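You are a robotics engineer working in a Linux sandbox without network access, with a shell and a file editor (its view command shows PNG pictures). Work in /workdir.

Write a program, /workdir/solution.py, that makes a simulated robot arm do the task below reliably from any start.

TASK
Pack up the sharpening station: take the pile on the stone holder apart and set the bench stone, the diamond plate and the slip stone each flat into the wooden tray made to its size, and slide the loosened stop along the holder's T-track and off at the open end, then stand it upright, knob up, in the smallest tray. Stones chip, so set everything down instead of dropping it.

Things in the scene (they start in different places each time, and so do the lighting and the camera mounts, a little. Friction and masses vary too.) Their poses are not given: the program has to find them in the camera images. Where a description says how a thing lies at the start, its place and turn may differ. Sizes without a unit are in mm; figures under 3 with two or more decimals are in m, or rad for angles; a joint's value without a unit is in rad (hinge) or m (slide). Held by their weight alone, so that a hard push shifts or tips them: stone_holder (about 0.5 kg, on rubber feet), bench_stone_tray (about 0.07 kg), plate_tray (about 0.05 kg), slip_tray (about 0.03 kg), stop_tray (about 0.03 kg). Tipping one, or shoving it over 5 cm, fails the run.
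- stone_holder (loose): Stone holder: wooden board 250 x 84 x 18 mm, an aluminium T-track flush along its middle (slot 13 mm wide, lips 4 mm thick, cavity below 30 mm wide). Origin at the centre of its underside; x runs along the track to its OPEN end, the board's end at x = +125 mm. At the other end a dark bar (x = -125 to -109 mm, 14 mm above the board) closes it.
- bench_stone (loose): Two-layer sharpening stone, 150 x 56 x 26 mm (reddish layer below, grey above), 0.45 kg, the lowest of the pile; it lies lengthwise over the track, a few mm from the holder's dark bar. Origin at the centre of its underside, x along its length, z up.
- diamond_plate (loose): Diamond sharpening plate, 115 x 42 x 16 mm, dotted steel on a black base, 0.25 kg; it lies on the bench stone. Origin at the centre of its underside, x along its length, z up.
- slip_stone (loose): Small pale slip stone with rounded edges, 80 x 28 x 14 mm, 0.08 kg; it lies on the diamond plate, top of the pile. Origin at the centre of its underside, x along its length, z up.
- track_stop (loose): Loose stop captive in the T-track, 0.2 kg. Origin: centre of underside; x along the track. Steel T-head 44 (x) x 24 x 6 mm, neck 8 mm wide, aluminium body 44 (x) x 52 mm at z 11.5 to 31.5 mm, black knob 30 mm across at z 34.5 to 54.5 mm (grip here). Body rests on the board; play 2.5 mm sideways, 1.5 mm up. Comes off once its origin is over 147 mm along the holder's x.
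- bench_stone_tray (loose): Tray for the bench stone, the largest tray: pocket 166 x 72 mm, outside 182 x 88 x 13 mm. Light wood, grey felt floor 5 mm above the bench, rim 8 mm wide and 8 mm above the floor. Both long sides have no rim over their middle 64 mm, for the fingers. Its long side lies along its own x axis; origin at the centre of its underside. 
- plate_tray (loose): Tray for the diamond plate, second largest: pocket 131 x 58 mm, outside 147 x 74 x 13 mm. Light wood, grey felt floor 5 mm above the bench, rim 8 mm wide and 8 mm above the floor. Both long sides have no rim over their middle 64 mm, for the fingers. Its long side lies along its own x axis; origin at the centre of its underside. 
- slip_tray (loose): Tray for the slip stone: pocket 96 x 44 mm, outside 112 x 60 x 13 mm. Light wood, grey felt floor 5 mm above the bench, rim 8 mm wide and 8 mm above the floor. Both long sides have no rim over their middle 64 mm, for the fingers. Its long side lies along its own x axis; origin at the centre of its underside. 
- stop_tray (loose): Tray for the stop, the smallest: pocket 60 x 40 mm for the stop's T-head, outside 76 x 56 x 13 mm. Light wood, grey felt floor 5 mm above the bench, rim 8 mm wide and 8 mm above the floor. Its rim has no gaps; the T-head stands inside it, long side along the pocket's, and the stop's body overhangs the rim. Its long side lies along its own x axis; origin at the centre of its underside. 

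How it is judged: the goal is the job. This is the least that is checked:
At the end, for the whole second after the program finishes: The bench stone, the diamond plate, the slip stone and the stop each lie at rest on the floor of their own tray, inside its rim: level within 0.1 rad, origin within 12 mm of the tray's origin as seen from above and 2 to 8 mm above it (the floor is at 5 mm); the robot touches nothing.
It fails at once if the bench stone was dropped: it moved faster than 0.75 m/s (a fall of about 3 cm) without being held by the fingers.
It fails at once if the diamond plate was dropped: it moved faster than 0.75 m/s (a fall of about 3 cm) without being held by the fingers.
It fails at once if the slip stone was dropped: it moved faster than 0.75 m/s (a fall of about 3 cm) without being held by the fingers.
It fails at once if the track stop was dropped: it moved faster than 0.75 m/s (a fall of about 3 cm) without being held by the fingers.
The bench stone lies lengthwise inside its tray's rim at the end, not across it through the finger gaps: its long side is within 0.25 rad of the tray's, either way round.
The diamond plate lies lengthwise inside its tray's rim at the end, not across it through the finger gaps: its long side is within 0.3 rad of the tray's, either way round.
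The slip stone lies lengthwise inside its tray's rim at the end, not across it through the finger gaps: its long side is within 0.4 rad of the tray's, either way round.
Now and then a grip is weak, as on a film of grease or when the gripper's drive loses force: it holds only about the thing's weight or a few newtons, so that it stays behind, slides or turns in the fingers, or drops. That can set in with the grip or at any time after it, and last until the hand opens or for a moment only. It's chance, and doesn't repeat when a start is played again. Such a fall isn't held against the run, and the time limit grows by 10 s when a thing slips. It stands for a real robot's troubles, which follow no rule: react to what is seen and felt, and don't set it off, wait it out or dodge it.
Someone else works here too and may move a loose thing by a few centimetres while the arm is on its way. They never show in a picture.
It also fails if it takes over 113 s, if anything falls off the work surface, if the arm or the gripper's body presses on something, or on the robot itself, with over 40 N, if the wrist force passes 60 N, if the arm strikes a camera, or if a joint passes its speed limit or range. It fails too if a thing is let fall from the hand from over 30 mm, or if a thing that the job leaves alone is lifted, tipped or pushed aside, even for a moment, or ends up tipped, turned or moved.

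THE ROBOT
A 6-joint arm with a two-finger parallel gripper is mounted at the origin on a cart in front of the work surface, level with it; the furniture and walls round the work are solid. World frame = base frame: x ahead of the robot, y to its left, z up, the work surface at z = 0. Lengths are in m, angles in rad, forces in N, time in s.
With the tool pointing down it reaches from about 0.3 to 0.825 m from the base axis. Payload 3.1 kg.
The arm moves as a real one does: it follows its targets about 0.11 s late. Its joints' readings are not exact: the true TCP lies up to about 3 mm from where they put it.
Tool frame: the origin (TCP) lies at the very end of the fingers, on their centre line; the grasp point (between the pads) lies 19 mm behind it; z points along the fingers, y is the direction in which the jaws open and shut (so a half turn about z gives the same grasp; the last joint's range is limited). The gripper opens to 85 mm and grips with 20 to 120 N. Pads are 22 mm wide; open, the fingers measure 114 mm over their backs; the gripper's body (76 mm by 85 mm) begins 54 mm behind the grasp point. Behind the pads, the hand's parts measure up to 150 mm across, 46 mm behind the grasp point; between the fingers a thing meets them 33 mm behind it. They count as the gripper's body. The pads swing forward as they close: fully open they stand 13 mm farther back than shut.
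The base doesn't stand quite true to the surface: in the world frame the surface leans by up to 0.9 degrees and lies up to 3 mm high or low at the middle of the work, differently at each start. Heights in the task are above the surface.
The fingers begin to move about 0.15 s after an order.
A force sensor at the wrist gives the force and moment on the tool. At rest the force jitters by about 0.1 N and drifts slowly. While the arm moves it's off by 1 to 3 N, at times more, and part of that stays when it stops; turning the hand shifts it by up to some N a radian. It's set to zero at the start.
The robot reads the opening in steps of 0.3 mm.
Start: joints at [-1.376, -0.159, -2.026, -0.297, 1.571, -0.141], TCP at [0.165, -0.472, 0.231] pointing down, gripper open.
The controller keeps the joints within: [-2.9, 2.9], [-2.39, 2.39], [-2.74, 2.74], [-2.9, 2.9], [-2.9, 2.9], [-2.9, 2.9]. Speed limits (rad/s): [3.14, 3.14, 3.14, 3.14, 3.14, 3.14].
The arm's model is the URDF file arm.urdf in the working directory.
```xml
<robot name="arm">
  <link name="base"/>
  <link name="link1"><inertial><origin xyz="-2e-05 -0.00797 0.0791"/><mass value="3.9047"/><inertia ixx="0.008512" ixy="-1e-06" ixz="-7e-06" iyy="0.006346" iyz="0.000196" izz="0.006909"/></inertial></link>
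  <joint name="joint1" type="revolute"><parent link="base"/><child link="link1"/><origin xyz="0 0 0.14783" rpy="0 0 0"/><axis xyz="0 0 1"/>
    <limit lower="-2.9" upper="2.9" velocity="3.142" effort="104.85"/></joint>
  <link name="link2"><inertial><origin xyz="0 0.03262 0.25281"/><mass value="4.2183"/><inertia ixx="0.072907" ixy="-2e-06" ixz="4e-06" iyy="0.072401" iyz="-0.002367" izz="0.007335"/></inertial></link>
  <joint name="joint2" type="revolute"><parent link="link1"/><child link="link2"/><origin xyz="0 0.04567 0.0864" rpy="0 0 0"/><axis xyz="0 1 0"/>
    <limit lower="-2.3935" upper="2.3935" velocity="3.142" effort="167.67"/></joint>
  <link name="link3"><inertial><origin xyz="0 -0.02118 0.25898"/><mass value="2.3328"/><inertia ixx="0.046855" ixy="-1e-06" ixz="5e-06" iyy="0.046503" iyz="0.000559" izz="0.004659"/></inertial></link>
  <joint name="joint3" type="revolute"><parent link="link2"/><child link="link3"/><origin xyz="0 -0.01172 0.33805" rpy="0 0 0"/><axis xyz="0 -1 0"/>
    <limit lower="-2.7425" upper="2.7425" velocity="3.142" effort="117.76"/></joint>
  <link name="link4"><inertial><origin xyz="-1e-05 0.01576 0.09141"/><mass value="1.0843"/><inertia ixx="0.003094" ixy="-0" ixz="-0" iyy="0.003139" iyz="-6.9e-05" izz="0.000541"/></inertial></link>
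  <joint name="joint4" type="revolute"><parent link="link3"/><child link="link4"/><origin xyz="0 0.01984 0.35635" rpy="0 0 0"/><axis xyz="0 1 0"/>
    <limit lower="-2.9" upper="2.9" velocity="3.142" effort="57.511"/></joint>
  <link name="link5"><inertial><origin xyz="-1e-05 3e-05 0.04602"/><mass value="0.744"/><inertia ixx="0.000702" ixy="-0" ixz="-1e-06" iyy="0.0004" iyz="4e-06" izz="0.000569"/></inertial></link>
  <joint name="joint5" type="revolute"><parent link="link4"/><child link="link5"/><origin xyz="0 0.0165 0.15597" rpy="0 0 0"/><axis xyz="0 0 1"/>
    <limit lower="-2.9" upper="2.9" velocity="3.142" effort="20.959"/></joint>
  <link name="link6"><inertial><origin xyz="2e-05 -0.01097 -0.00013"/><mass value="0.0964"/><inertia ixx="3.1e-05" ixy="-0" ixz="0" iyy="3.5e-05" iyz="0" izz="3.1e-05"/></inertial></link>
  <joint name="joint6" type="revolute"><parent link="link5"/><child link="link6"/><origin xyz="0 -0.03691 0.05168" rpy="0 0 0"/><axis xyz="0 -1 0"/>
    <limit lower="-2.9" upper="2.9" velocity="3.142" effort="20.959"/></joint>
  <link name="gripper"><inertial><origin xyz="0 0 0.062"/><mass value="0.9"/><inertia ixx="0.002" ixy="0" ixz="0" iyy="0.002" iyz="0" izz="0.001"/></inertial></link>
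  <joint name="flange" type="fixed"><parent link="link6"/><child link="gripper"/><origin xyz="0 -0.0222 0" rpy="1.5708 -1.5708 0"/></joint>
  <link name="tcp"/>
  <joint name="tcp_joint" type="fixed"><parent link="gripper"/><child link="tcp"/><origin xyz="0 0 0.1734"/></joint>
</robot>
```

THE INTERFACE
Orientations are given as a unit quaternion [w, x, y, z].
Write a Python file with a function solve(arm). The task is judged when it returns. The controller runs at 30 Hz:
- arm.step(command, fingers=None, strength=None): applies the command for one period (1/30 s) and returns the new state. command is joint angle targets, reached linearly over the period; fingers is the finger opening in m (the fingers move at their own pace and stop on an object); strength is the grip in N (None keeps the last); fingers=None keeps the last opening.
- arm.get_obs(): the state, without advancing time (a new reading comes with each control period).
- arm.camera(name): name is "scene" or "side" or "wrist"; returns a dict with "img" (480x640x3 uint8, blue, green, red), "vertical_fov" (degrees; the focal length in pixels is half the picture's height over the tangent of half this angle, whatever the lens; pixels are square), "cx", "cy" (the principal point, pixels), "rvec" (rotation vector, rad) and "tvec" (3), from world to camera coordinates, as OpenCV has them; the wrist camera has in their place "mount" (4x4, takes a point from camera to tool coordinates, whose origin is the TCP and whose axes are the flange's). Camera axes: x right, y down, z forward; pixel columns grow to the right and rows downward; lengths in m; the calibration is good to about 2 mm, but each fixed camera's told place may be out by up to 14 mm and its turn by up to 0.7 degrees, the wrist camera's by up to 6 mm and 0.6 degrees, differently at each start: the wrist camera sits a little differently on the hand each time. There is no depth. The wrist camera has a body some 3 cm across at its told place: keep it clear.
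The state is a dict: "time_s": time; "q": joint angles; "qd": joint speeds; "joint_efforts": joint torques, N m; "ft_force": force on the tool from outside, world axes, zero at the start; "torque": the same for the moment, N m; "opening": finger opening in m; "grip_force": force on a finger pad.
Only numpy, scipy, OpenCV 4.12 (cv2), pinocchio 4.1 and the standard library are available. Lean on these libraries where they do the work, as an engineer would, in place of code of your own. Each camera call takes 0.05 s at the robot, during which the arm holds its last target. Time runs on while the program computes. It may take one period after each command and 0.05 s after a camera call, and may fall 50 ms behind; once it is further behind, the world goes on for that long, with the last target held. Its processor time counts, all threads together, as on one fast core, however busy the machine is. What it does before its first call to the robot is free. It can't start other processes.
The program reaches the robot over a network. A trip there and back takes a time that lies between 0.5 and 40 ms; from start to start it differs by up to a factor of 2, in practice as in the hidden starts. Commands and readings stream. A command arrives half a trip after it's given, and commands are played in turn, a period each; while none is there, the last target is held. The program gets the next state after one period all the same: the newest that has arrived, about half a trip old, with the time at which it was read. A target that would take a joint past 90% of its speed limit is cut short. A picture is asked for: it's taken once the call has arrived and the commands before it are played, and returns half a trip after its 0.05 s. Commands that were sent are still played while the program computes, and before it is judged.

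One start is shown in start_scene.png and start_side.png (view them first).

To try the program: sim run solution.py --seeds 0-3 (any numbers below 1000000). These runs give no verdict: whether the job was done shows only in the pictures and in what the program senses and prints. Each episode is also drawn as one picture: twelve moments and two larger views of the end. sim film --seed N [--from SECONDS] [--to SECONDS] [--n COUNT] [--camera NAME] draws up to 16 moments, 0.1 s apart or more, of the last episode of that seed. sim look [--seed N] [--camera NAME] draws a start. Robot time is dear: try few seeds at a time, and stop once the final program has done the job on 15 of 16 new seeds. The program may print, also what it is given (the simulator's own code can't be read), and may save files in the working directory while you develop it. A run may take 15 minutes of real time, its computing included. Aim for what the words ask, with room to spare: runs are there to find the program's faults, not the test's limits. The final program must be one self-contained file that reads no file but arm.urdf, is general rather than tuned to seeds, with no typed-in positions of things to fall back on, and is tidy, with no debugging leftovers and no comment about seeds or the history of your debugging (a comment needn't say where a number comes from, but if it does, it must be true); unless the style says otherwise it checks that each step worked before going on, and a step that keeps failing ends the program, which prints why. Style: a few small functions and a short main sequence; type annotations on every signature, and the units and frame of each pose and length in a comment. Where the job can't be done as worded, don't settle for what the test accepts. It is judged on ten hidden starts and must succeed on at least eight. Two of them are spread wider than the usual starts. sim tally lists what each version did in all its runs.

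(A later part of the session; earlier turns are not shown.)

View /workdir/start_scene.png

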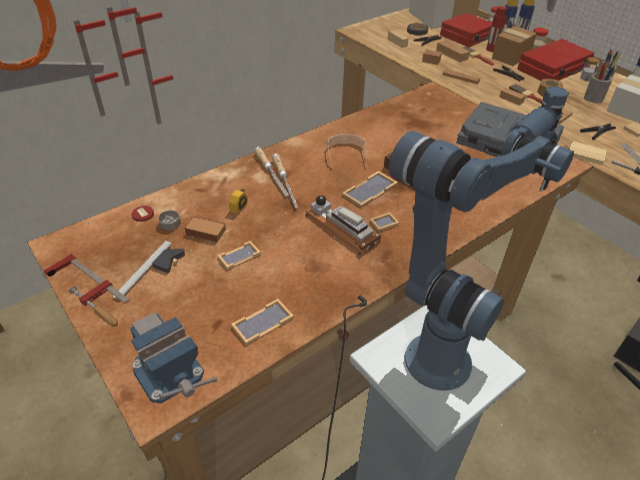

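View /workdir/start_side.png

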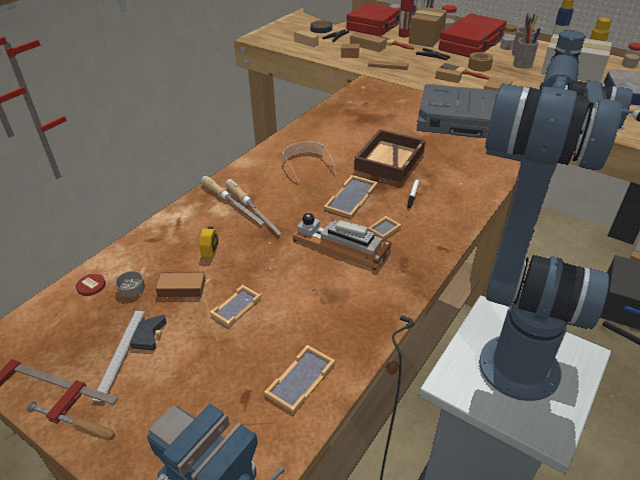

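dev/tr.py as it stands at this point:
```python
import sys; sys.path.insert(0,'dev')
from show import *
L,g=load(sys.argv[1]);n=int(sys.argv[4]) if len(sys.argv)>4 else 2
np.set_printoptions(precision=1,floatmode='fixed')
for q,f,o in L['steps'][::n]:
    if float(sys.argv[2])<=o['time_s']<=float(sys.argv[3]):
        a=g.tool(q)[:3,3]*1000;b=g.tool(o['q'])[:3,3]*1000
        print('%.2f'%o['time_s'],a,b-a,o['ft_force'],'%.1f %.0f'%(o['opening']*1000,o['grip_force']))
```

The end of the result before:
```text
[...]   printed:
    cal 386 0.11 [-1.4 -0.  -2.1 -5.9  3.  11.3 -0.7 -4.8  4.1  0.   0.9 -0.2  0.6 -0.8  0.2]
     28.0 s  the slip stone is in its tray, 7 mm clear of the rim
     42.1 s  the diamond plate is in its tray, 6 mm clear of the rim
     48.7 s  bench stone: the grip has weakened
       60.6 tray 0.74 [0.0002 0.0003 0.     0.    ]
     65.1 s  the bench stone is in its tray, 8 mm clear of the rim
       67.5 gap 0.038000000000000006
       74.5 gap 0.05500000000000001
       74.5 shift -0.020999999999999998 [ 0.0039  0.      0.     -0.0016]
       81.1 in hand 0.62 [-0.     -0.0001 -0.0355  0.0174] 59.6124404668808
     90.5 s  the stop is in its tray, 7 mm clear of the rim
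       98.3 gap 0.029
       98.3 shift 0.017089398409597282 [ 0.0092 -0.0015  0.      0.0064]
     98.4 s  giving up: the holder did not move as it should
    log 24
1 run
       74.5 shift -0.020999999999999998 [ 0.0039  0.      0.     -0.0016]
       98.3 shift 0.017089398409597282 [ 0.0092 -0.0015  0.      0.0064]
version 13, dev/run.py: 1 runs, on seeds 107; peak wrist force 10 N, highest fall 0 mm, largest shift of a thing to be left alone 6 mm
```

```bash
cd /workdir; python3 dev/tr.py 24 92 96.6 3; echo; python3 dev/tr.py 24 78.5 82 4; grep "track" /tmp/out.txt
```

```text
92.08 [367.4 -21.7  93.0] [ 2.4 -2.6  5.0] [-0.5  4.4 -0.5] 40.0 0
92.18 [367.4 -21.6  92.9] [1.3 0.4 2.9] [-1.3  3.3  0.1] 40.0 0
92.28 [367.4 -21.6  91.4] [0.4 0.8 2.9] [-0.9  3.4  0.2] 40.0 0
92.38 [367.4 -21.6  87.2] [0.2 0.6 5.3] [-1.1  3.4 -0.0] 40.0 0
92.48 [367.4 -21.6  80.2] [0.2 0.5 8.7] [-1.6  3.4  0.3] 40.0 0
92.58 [367.4 -21.6  70.8] [ 0.2  0.4 12.0] [-1.3  3.3  0.4] 40.0 0
92.68 [367.4 -21.6  59.9] [ 0.1  0.5 14.2] [-1.0  3.1  0.6] 40.0 0
92.78 [367.4 -21.6  48.8] [ 0.1  0.5 15.0] [-1.2  3.3  0.4] 40.0 0
92.88 [367.4 -21.6  38.7] [-0.0  0.6 14.0] [-0.9  3.2  0.3] 40.0 0
92.98 [367.4 -21.6  30.8] [-0.2  0.7 11.5] [-1.8  3.9 -0.2] 40.0 0
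93.08 [367.4 -21.6  25.7] [-0.3  0.8  7.8] [-1.6  4.0 -0.3] 40.0 0
93.18 [367.4 -21.6  23.4] [-0.4  0.8  4.0] [-1.2  4.2  0.2] 40.0 0
93.28 [367.4 -21.6  23.0] [-0.3  0.7  1.2] [-0.9  3.6  0.2] 40.0 0
93.38 [367.4 -21.6  23.0] [-0.0  0.7  0.2] [-1.0  3.6  0.3] 40.0 0
93.48 [367.4 -21.6  23.0] [0.1 0.6 0.1] [-0.9  3.6  0.5] 38.6 0
93.58 [367.4 -21.6  23.0] [0.1 0.6 0.1] [-1.1  3.7  0.3] 24.3 0
93.68 [367.4 -21.6  23.0] [-0.1  0.5  0.0] [-4.7  4.1  3.8] 19.2 2
93.78 [367.5 -21.6  23.0] [-0.1  0.4  0.0] [-4.4  4.3  4.0] 19.2 2
93.88 [368.0 -21.7  23.0] [-0.6  0.5  0.0] [-4.6  4.9  4.3] 19.2 2
93.98 [369.8 -21.9  23.0] [-2.5  0.6 -0.3] [-3.5  4.6  4.3] 19.2 2
94.08 [372.8 -22.4  23.0] [-6.4  1.1 -2.0] [-0.8  3.5  1.9] 19.2 1
94.18 [376.6 -22.9  23.0] [-7.9  1.1 -2.1] [-5.4  4.4  6.0] 19.2 3
94.28 [380.1 -23.3  23.0] [-8.1  0.8 -2.2] [-5.8  4.5  6.4] 19.2 4
94.38 [382.8 -23.7  23.0] [-7.2  0.3 -2.1] [-5.5  4.5  5.6] 19.2 3
94.48 [384.1 -23.9  23.0] [-5.6 -0.2 -2.1] [-5.7  4.5  5.8] 19.2 3
94.58 [384.4 -23.9  23.0] [-4.0 -0.6 -2.1] [-5.8  4.5  5.9] 19.2 3
94.68 [384.4 -23.9  23.0] [-3.4 -0.7 -2.1] [-5.6  4.5  6.4] 19.2 3
94.78 [384.4 -23.9  23.0] [-3.2 -0.8 -2.1] [-5.8  4.6  6.2] 19.2 3
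94.88 [384.4 -23.9  23.0] [-3.2 -0.8 -2.1] [-5.8  4.7  6.1] 19.2 3
94.98 [384.4 -23.9  23.0] [-3.2 -0.8 -2.1] [-5.8  4.7  6.2] 19.2 3
95.08 [384.4 -23.9  23.0] [-3.2 -0.8 -2.1] [-5.8  4.5  6.2] 19.2 3
95.18 [384.4 -23.9  23.0] [-3.2 -0.8 -2.1] [-5.8  4.4  6.3] 19.2 3
95.28 [384.4 -23.9  23.0] [-3.2 -0.8 -2.1] [-5.7  4.6  6.2] 19.2 3
95.38 [384.4 -23.9  23.0] [-3.2 -0.8 -2.1] [-5.8  4.6  6.1] 19.2 3
95.48 [384.4 -23.9  23.0] [-3.2 -0.8 -2.1] [-5.8  4.5  6.2] 19.2 3
95.58 [384.4 -23.9  23.0] [-3.2 -0.8 -2.1] [-5.7  4.6  6.1] 19.2 3
95.68 [384.4 -23.9  23.0] [-3.2 -0.8 -2.1] [-5.8  4.6  6.2] 19.2 3
95.78 [384.4 -23.9  23.0] [-3.2 -0.8 -2.2] [-7.4  4.7  6.6] 20.5 3
95.88 [384.4 -23.9  23.0] [-3.2 -1.1 -2.1] [-6.1  4.5  6.3] 34.9 3
95.98 [384.4 -23.9  23.0] [-3.0 -1.2 -2.0] [-3.7  4.4  2.5] 40.0 1
96.08 [384.4 -23.9  23.1] [-2.0 -1.4 -1.3] [-1.1  3.5  0.2] 40.0 0
96.18 [384.4 -23.9  26.1] [-1.2 -1.6 -3.9] [-1.3  3.3  0.1] 40.0 0
96.28 [384.4 -23.9  36.2] [ -0.8  -1.1 -12.5] [-1.4  3.7 -0.4] 40.0 0
96.38 [384.4 -23.9  52.1] [ -1.1  -1.2 -21.2] [-1.1  3.6 -0.6] 40.0 0
96.48 [384.4 -23.9  69.7] [ -0.7  -1.3 -25.1] [-0.5  4.4 -0.7] 40.0 0
96.58 [384.4 -23.9  84.0] [ -0.0  -1.4 -22.5] [-1.1  3.9  1.1] 40.0 0

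78.58 [563.5 -48.7  42.0] [0.0 0.3 0.1] [ 1.1  2.2 -0.1] 56.1 0
78.71 [563.5 -48.7  42.0] [0.1 0.3 0.1] [ 1.1  2.2 -0.0] 56.1 0
78.84 [563.5 -48.7  42.0] [0.1 0.3 0.1] [ 0.9  2.3 -0.2] 40.4 0
78.97 [563.5 -48.7  42.0] [0.3 0.1 0.4] [1.1 2.6 4.3] 28.0 60
79.11 [563.5 -48.6  42.1] [0.3 0.0 0.3] [1.1 2.7 2.1] 28.0 60
79.24 [563.5 -48.3  42.6] [ 0.3 -0.3 -0.2] [1.1 2.4 2.0] 28.0 60
79.38 [563.5 -48.2  42.8] [ 0.3 -0.4 -0.4] [1.1 2.4 1.9] 28.0 60
79.51 [564.0 -48.2  42.8] [-0.2 -0.3 -0.4] [1.0 2.4 1.9] 28.0 60
79.64 [566.2 -48.5  42.8] [-2.5 -0.0 -0.4] [2.2 2.0 3.1] 28.0 60
79.78 [570.5 -49.1  42.8] [-5.9  0.4 -0.5] [-0.8  2.5  5.8] 28.0 60
79.91 [577.1 -50.0  42.8] [-8.3  0.4 -0.4] [-0.7  2.5  5.7] 28.0 60
80.04 [585.5 -51.1  42.8] [-10.3   0.6  -0.5] [-0.3  2.3  5.3] 28.0 60
80.17 [595.2 -52.4  42.8] [-11.6   0.8  -0.4] [-1.2  2.4  5.2] 28.0 60
80.31 [605.2 -53.8  42.8] [-12.1   0.9  -0.5] [-0.4  2.5  5.3] 28.0 60
80.44 [614.6 -55.0  42.8] [-11.6   0.8  -0.5] [-0.2  2.0  5.4] 28.0 60
80.58 [622.6 -56.1  42.8] [-10.4   0.6  -0.6] [-0.3  2.3  5.8] 28.0 60
80.71 [628.7 -56.9  42.8] [-8.6  0.4 -0.8] [-0.1  2.3  4.9] 28.0 60
80.84 [632.4 -57.4  42.8] [-6.1  0.1 -0.9] [-0.0  2.4  3.4] 28.0 60
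80.97 [634.1 -57.6  42.8] [-4.4  0.2 -2.5] [ 0.6  2.0 -2.1] 28.0 60
81.11 [634.3 -57.7  42.8] [-1.7  0.0 -1.4] [ 1.1  2.3 -1.4] 28.0 60
81.33 [634.3 -57.7  43.6] [-0.5  0.0 -1.3] [ 1.2  2.3 -1.5] 28.0 60
81.46 [634.3 -57.7  47.3] [-0.7  0.1 -5.1] [ 1.1  2.3 -1.6] 28.0 60
81.59 [634.3 -57.7  48.8] [-1.7  0.3 -6.6] [ 1.2  2.4 -2.0] 28.0 60
81.72 [634.3 -57.7  48.8] [-0.6  0.0 -2.8] [ 1.2  2.5 -1.1] 28.0 60
81.86 [634.3 -57.7  48.8] [-0.4 -0.0 -1.4] [ 1.2  2.3 -1.7] 28.0 60
81.99 [634.3 -57.7  49.0] [-0.1 -0.1 -0.8] [ 1.2  2.4 -1.6] 28.0 60
       67.5 seen track 0.66 [ 0.5083 -0.0407  0.     -0.1331]
     67.6 s  only 38 mm are free beyond the track, so the holder is drawn back
       74.5 seen track 0.67 [ 0.4913 -0.0384  0.     -0.1347]
       75.4 seen track 0.66 [ 0.4906 -0.0384  0.     -0.1331]
       98.3 seen track 0.79 [ 0.5172 -0.0435  0.     -0.1283]
```

```bash
cd /workdir; python3 - <<'E'
s=open('dev/core.py').read()
def rep(a,b):
    global s
    assert a in s,a
    s=s.replace(a,b)
rep("z=BOARD + 0.005, yaw=np.pi / 2)","z=BOARD + 0.007, yaw=np.pi / 2)")
rep("lean = -0.15 ","lean = -0.08 ")
rep("        robot.set_fingers(0.04)\n","        robot.set_fingers(0.03)\n")
open('dev/core.py','w').write(s)
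E
python3 - <<'E'
import sys; sys.path.insert(0,'dev')
from core import *
g=Geometry();q=np.array([0,0.3,-2.,-.7,1.57,0])
for x in np.arange(.40,.28,-.005):
    try: q=g.joints(np.array([x,0,.025,1.57]),-.08,q)
    except Setback as e: print(e);break
E
grep -v 'DBG' dev/core.py > solution.py; awk 'length>120' solution.py; sim run solution.py --seeds 107; sim tally | tail -1
```

```text
the arm cannot reach [0.335 0.    0.025 1.57 ]
seed 107: ran (91.02 s, 8.72 s of it while the program computed)
  peaks (forces smoothed over 0.04 s; joint_speed as a share of its limit): {'wrist_N': 10.04, 'joint_speed': 0.73}
  printed:
     28.9 s  the slip stone is in its tray, 7 mm clear of the rim
     43.0 s  the diamond plate is in its tray, 6 mm clear of the rim
     56.8 s  the bench stone is in its tray, 7 mm clear of the rim
     59.3 s  only 35 mm are free beyond the track, so the holder is drawn back
     82.5 s  the stop is in its tray, 7 mm clear of the rim
     89.6 s  the holder is back in its place
seed 107 drawn, picture: /workdir/pics/film_43_107.png
1 run
version 14, solution.py as it stands: 1 runs, on seeds 107; peak wrist force 10 N, highest fall 0 mm, largest shift of a thing to be left alone 1 mm
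```

```bash
cd /workdir; sim run solution.py --seeds 200-207 | grep -v "printed:\|drawn,"; sim tally | tail -1
```

```text
seed 200: ran (88.63 s, 8.25 s of it while the program computed)
  peaks (forces smoothed over 0.04 s; joint_speed as a share of its limit): {'wrist_N': 9.96, 'joint_speed': 0.74}
     27.2 s  the slip stone is in its tray, 8 mm clear of the rim
     40.9 s  the diamond plate is in its tray, 6 mm clear of the rim
     54.8 s  the bench stone is in its tray, 4 mm clear of the rim
     56.9 s  only 32 mm are free beyond the track, so the holder is drawn back
     79.9 s  the stop is in its tray, 7 mm clear of the rim
     87.2 s  the holder is back in its place
seed 201: ran (75.93 s, 7.46 s of it while the program computed)
  peaks (forces smoothed over 0.04 s; joint_speed as a share of its limit): {'wrist_N': 10.35, 'joint_speed': 0.73}
     28.2 s  the slip stone is in its tray, 6 mm clear of the rim
     41.2 s  the diamond plate is in its tray, 7 mm clear of the rim
     55.8 s  the bench stone is in its tray, 6 mm clear of the rim
     74.6 s  the stop is in its tray, 7 mm clear of the rim
seed 202: ran (76.11 s, 7.84 s of it while the program computed)
  peaks (forces smoothed over 0.04 s; joint_speed as a share of its limit): {'wrist_N': 8.79, 'joint_speed': 0.73}
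     27.6 s  the slip stone is in its tray, 6 mm clear of the rim
     42.1 s  the diamond plate is in its tray, 5 mm clear of the rim
     56.6 s  the bench stone is in its tray, 5 mm clear of the rim
     74.7 s  the stop is in its tray, 7 mm clear of the rim
seed 203: ran (75.23 s, 7.94 s of it while the program computed)
  peaks (forces smoothed over 0.04 s; joint_speed as a share of its limit): {'wrist_N': 11.44, 'joint_speed': 0.72}; upsets: ['bench_stone_tray was moved 23 mm at 49.0 s']
     28.3 s  the slip stone is in its tray, 6 mm clear of the rim
     40.8 s  the diamond plate is in its tray, 6 mm clear of the rim
     55.9 s  the bench stone is in its tray, 8 mm clear of the rim
     73.9 s  the stop is in its tray, 7 mm clear of the rim
seed 204: ran (75.02 s, 7.12 s of it while the program computed)
  peaks (forces smoothed over 0.04 s; joint_speed as a share of its limit): {'wrist_N': 10.46, 'joint_speed': 0.73}
     27.9 s  the slip stone is in its tray, 7 mm clear of the rim
     40.5 s  the diamond plate is in its tray, 6 mm clear of the rim
     55.0 s  the bench stone is in its tray, 7 mm clear of the rim
     73.7 s  the stop is in its tray, 7 mm clear of the rim
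seed 205: ran (76.49 s, 7.5 s of it while the program computed)
  peaks (forces smoothed over 0.04 s; joint_speed as a share of its limit): {'wrist_N': 9.09, 'joint_speed': 0.72}; upsets: ['bench_stone_tray was moved 21 mm at 49.6 s']
     28.6 s  the slip stone is in its tray, 6 mm clear of the rim
     42.1 s  the diamond plate is in its tray, 7 mm clear of the rim
     57.0 s  the bench stone is in its tray, 5 mm clear of the rim
     75.1 s  the stop is in its tray, 6 mm clear of the rim
seed 206: ran (74.74 s, 8.35 s of it while the program computed)
  peaks (forces smoothed over 0.04 s; joint_speed as a share of its limit): {'wrist_N': 12.94, 'joint_speed': 0.72}; upsets: ['bench_stone_tray was moved 22 mm at 34.1 s']
     27.4 s  the slip stone is in its tray, 4 mm clear of the rim
     40.1 s  the diamond plate is in its tray, 6 mm clear of the rim
     55.4 s  the bench stone is in its tray, 8 mm clear of the rim
     73.4 s  the stop is in its tray, 7 mm clear of the rim
seed 207: ran (76.33 s, 7.02 s of it while the program computed)
  peaks (forces smoothed over 0.04 s; joint_speed as a share of its limit): {'wrist_N': 12.49, 'joint_speed': 0.72}; upsets: ['bench_stone_tray was moved 16 mm at 21.9 s']
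     26.7 s  the slip stone is in its tray, 6 mm clear of the rim
     39.3 s  the diamond plate is in its tray, 7 mm clear of the rim
     56.3 s  the bench stone is in its tray, 4 mm clear of the rim
     75.0 s  the stop is in its tray, 7 mm clear of the rim
8 run
version 14, solution.py as it stands: 9 runs, on seeds 107,200-207; peak wrist force 13 N, highest fall 0 mm, largest shift of a thing to be left alone 3 mm
```

```bash
cd /workdir; sim run solution.py --seeds 208-215 | grep -v "printed:\|drawn,"; sim tally | tail -1
python3 - <<'E'
import cv2,glob,numpy as np,ast
I=[];J=[]
for s in range(200,216):
    im=cv2.imread(glob.glob(f'pics/film_*_{s}.png')[0])
    a=im[0:225,0:300]; b=im[450:675,900:1200]
    m=np.dstack([a[...,0],b[...,0],b[...,0]])[60:180,60:230]
    m=cv2.resize(cv2.convertScaleAbs(m,alpha=1.6),(500,353),interpolation=cv2.INTER_CUBIC); cv2.putText(m,str(s),(5,25),0,.8,(255,255,255),2); I.append(m)
    m=cv2.resize(im[675:,600:][100:430,130:530],None,fx=1.25,fy=1.25,interpolation=cv2.INTER_CUBIC); cv2.putText(m,str(s),(5,25),0,.8,(255,255,255),2); J.append(m)
for n,K in enumerate((J,I)): cv2.imwrite(f'/tmp/m{n}.png',np.vstack([np.hstack(K[i:i+4]) for i in range(0,16,4)]))
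for n in ast.walk(ast.parse(open('solution.py').read())):
    if isinstance(n,ast.FunctionDef) and (n.returns is None or any(a.annotation is None and a.arg!='self' for a in n.args.args)): print('unannotated',n.name)
E
grep -n -i "dbg\|seed\|pickle\| open(" solution.py; wc -l solution.py
```

View /tmp/m0.png

View /tmp/m1.png

```text
seed 208: ran (72.25 s, 7.17 s of it while the program computed)
  peaks (forces smoothed over 0.04 s; joint_speed as a share of its limit): {'wrist_N': 8.16, 'joint_speed': 0.72}
     26.2 s  the slip stone is in its tray, 7 mm clear of the rim
     39.7 s  the diamond plate is in its tray, 7 mm clear of the rim
     53.0 s  the bench stone is in its tray, 7 mm clear of the rim
     70.9 s  the stop is in its tray, 7 mm clear of the rim
seed 209: ran (72.51 s, 7.38 s of it while the program computed)
  peaks (forces smoothed over 0.04 s; joint_speed as a share of its limit): {'wrist_N': 9.39, 'joint_speed': 0.72}
     26.4 s  the slip stone is in its tray, 6 mm clear of the rim
     38.9 s  the diamond plate is in its tray, 7 mm clear of the rim
     53.1 s  the bench stone is in its tray, 8 mm clear of the rim
     71.2 s  the stop is in its tray, 7 mm clear of the rim
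seed 210: ran (75.88 s, 7.56 s of it while the program computed)
  peaks (forces smoothed over 0.04 s; joint_speed as a share of its limit): {'wrist_N': 7.24, 'joint_speed': 0.71}; upsets: ['bench_stone_tray was moved 23 mm at 49.5 s']
     28.3 s  the slip stone is in its tray, 8 mm clear of the rim
     41.2 s  the diamond plate is in its tray, 6 mm clear of the rim
     56.5 s  the bench stone is in its tray, 7 mm clear of the rim
     74.6 s  the stop is in its tray, 7 mm clear of the rim
seed 211: ran (81.23 s, 7.24 s of it while the program computed)
  peaks (forces smoothed over 0.04 s; joint_speed as a share of its limit): {'wrist_N': 15.86, 'joint_speed': 0.73}; upsets: ['bench_stone_tray was moved 22 mm at 17.9 s']
     26.7 s  the slip stone is in its tray, 6 mm clear of the rim
     32.2 s  diamond plate: the grip has weakened
     48.1 s  the diamond plate is in its tray, 6 mm clear of the rim
     62.4 s  the bench stone is in its tray, 5 mm clear of the rim
     79.9 s  the stop is in its tray, 7 mm clear of the rim
seed 212: ran (75.48 s, 7.71 s of it while the program computed)
  peaks (forces smoothed over 0.04 s; joint_speed as a share of its limit): {'wrist_N': 9.64, 'joint_speed': 0.73}
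     27.3 s  the slip stone is in its tray, 7 mm clear of the rim
     40.5 s  the diamond plate is in its tray, 6 mm clear of the rim
     54.8 s  the bench stone is in its tray, 5 mm clear of the rim
     74.1 s  the stop is in its tray, 6 mm clear of the rim
seed 213: ran (72.74 s, 6.97 s of it while the program computed)
  peaks (forces smoothed over 0.04 s; joint_speed as a share of its limit): {'wrist_N': 7.99, 'joint_speed': 0.72}
     26.3 s  the slip stone is in its tray, 5 mm clear of the rim
     39.5 s  the diamond plate is in its tray, 6 mm clear of the rim
     53.6 s  the bench stone is in its tray, 7 mm clear of the rim
     71.4 s  the stop is in its tray, 7 mm clear of the rim
seed 214: ran (72.76 s, 7.24 s of it while the program computed)
  peaks (forces smoothed over 0.04 s; joint_speed as a share of its limit): {'wrist_N': 10.13, 'joint_speed': 0.72}; upsets: ['bench_stone_tray was moved 24 mm at 16.5 s']
     26.1 s  the slip stone is in its tray, 5 mm clear of the rim
     38.8 s  the diamond plate is in its tray, 8 mm clear of the rim
     52.9 s  the bench stone is in its tray, 8 mm clear of the rim
     71.4 s  the stop is in its tray, 7 mm clear of the rim
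seed 215: ran (75.18 s, 8.25 s of it while the program computed)
  peaks (forces smoothed over 0.04 s; joint_speed as a share of its limit): {'wrist_N': 11.43, 'joint_speed': 0.73}; upsets: ['bench_stone_tray was moved 25 mm at 21.8 s']
     27.9 s  the slip stone is in its tray, 7 mm clear of the rim
     40.4 s  the diamond plate is in its tray, 6 mm clear of the rim
     55.5 s  the bench stone is in its tray, 7 mm clear of the rim
     73.8 s  the stop is in its tray, 6 mm clear of the rim
8 run
version 14, solution.py as it stands: 17 runs, on seeds 107,200-215; peak wrist force 16 N, highest fall 0 mm, largest shift of a thing to be left alone 3 mm
853 solution.py
```

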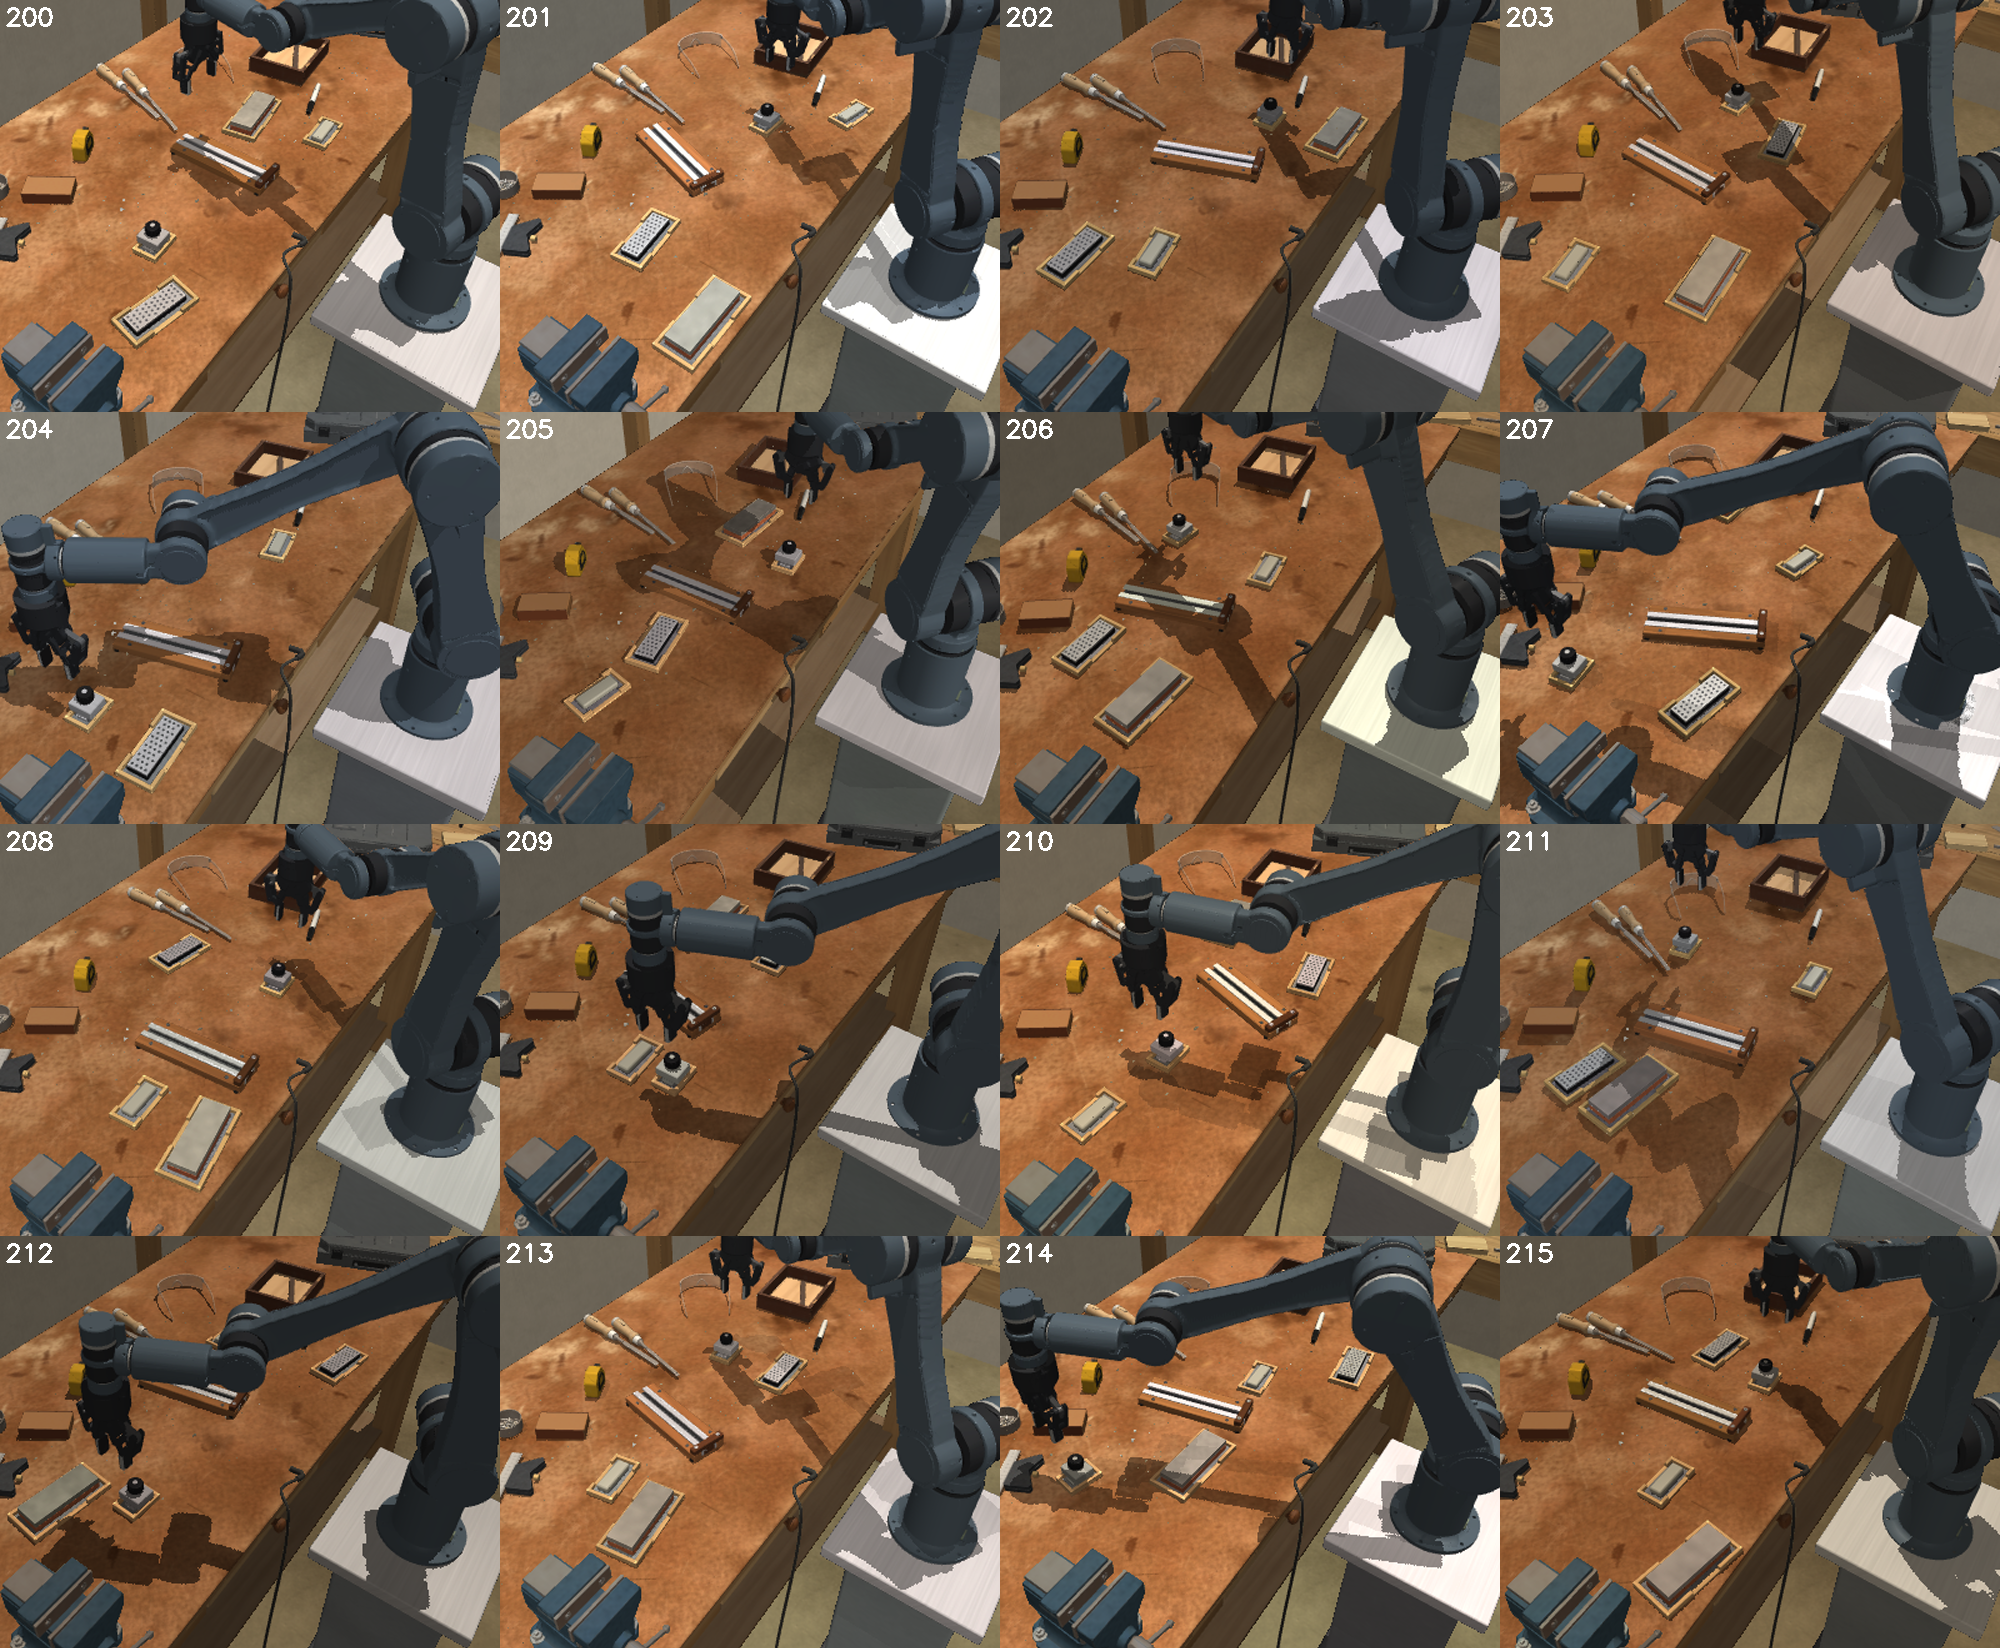

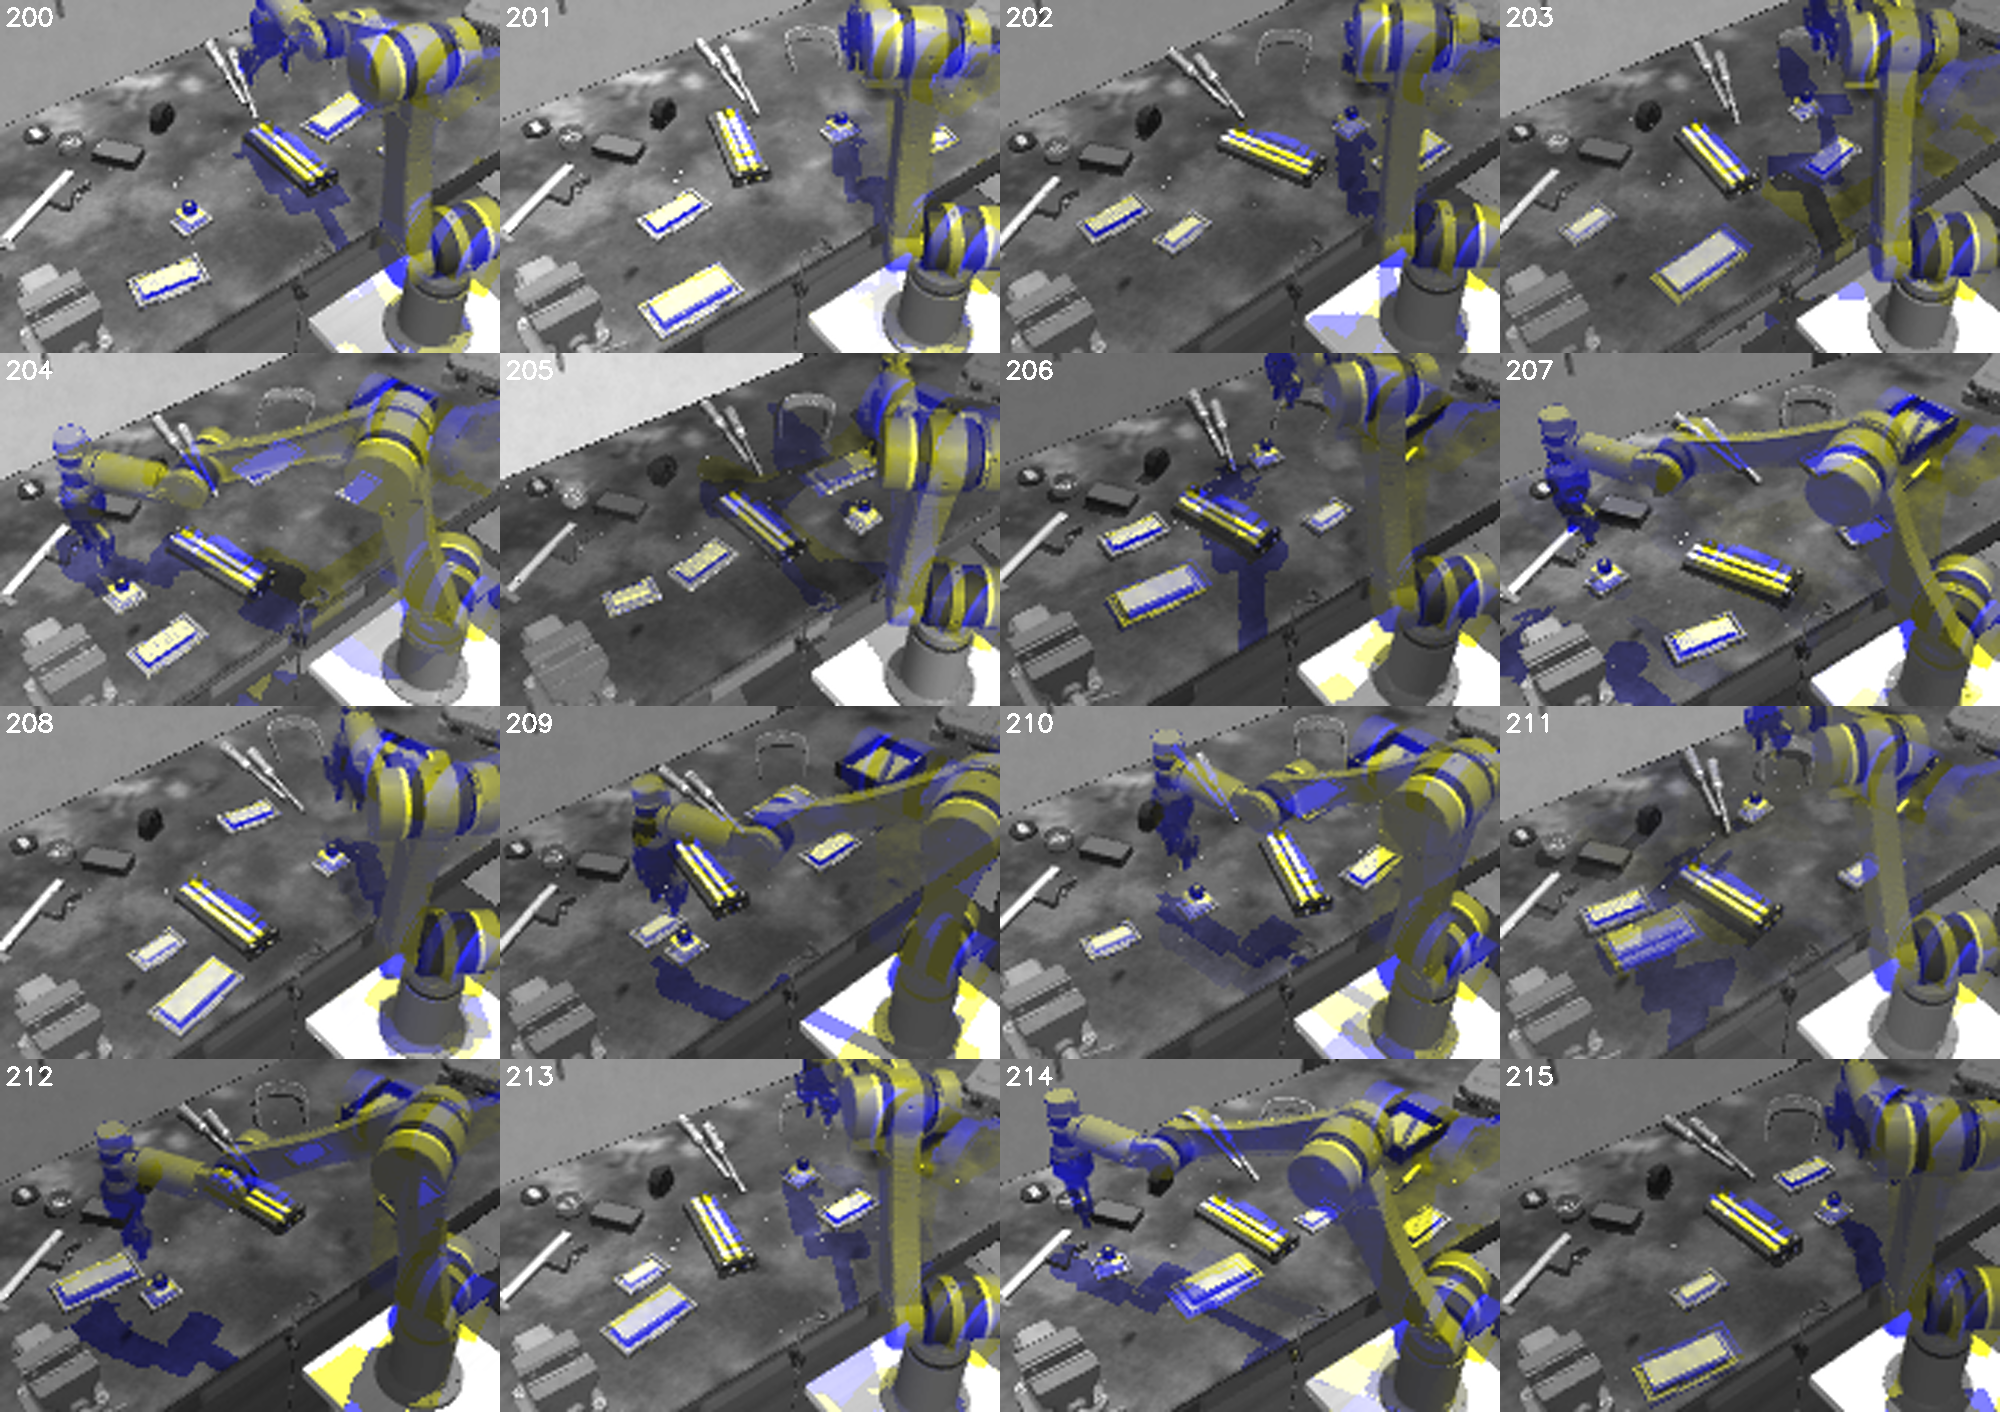

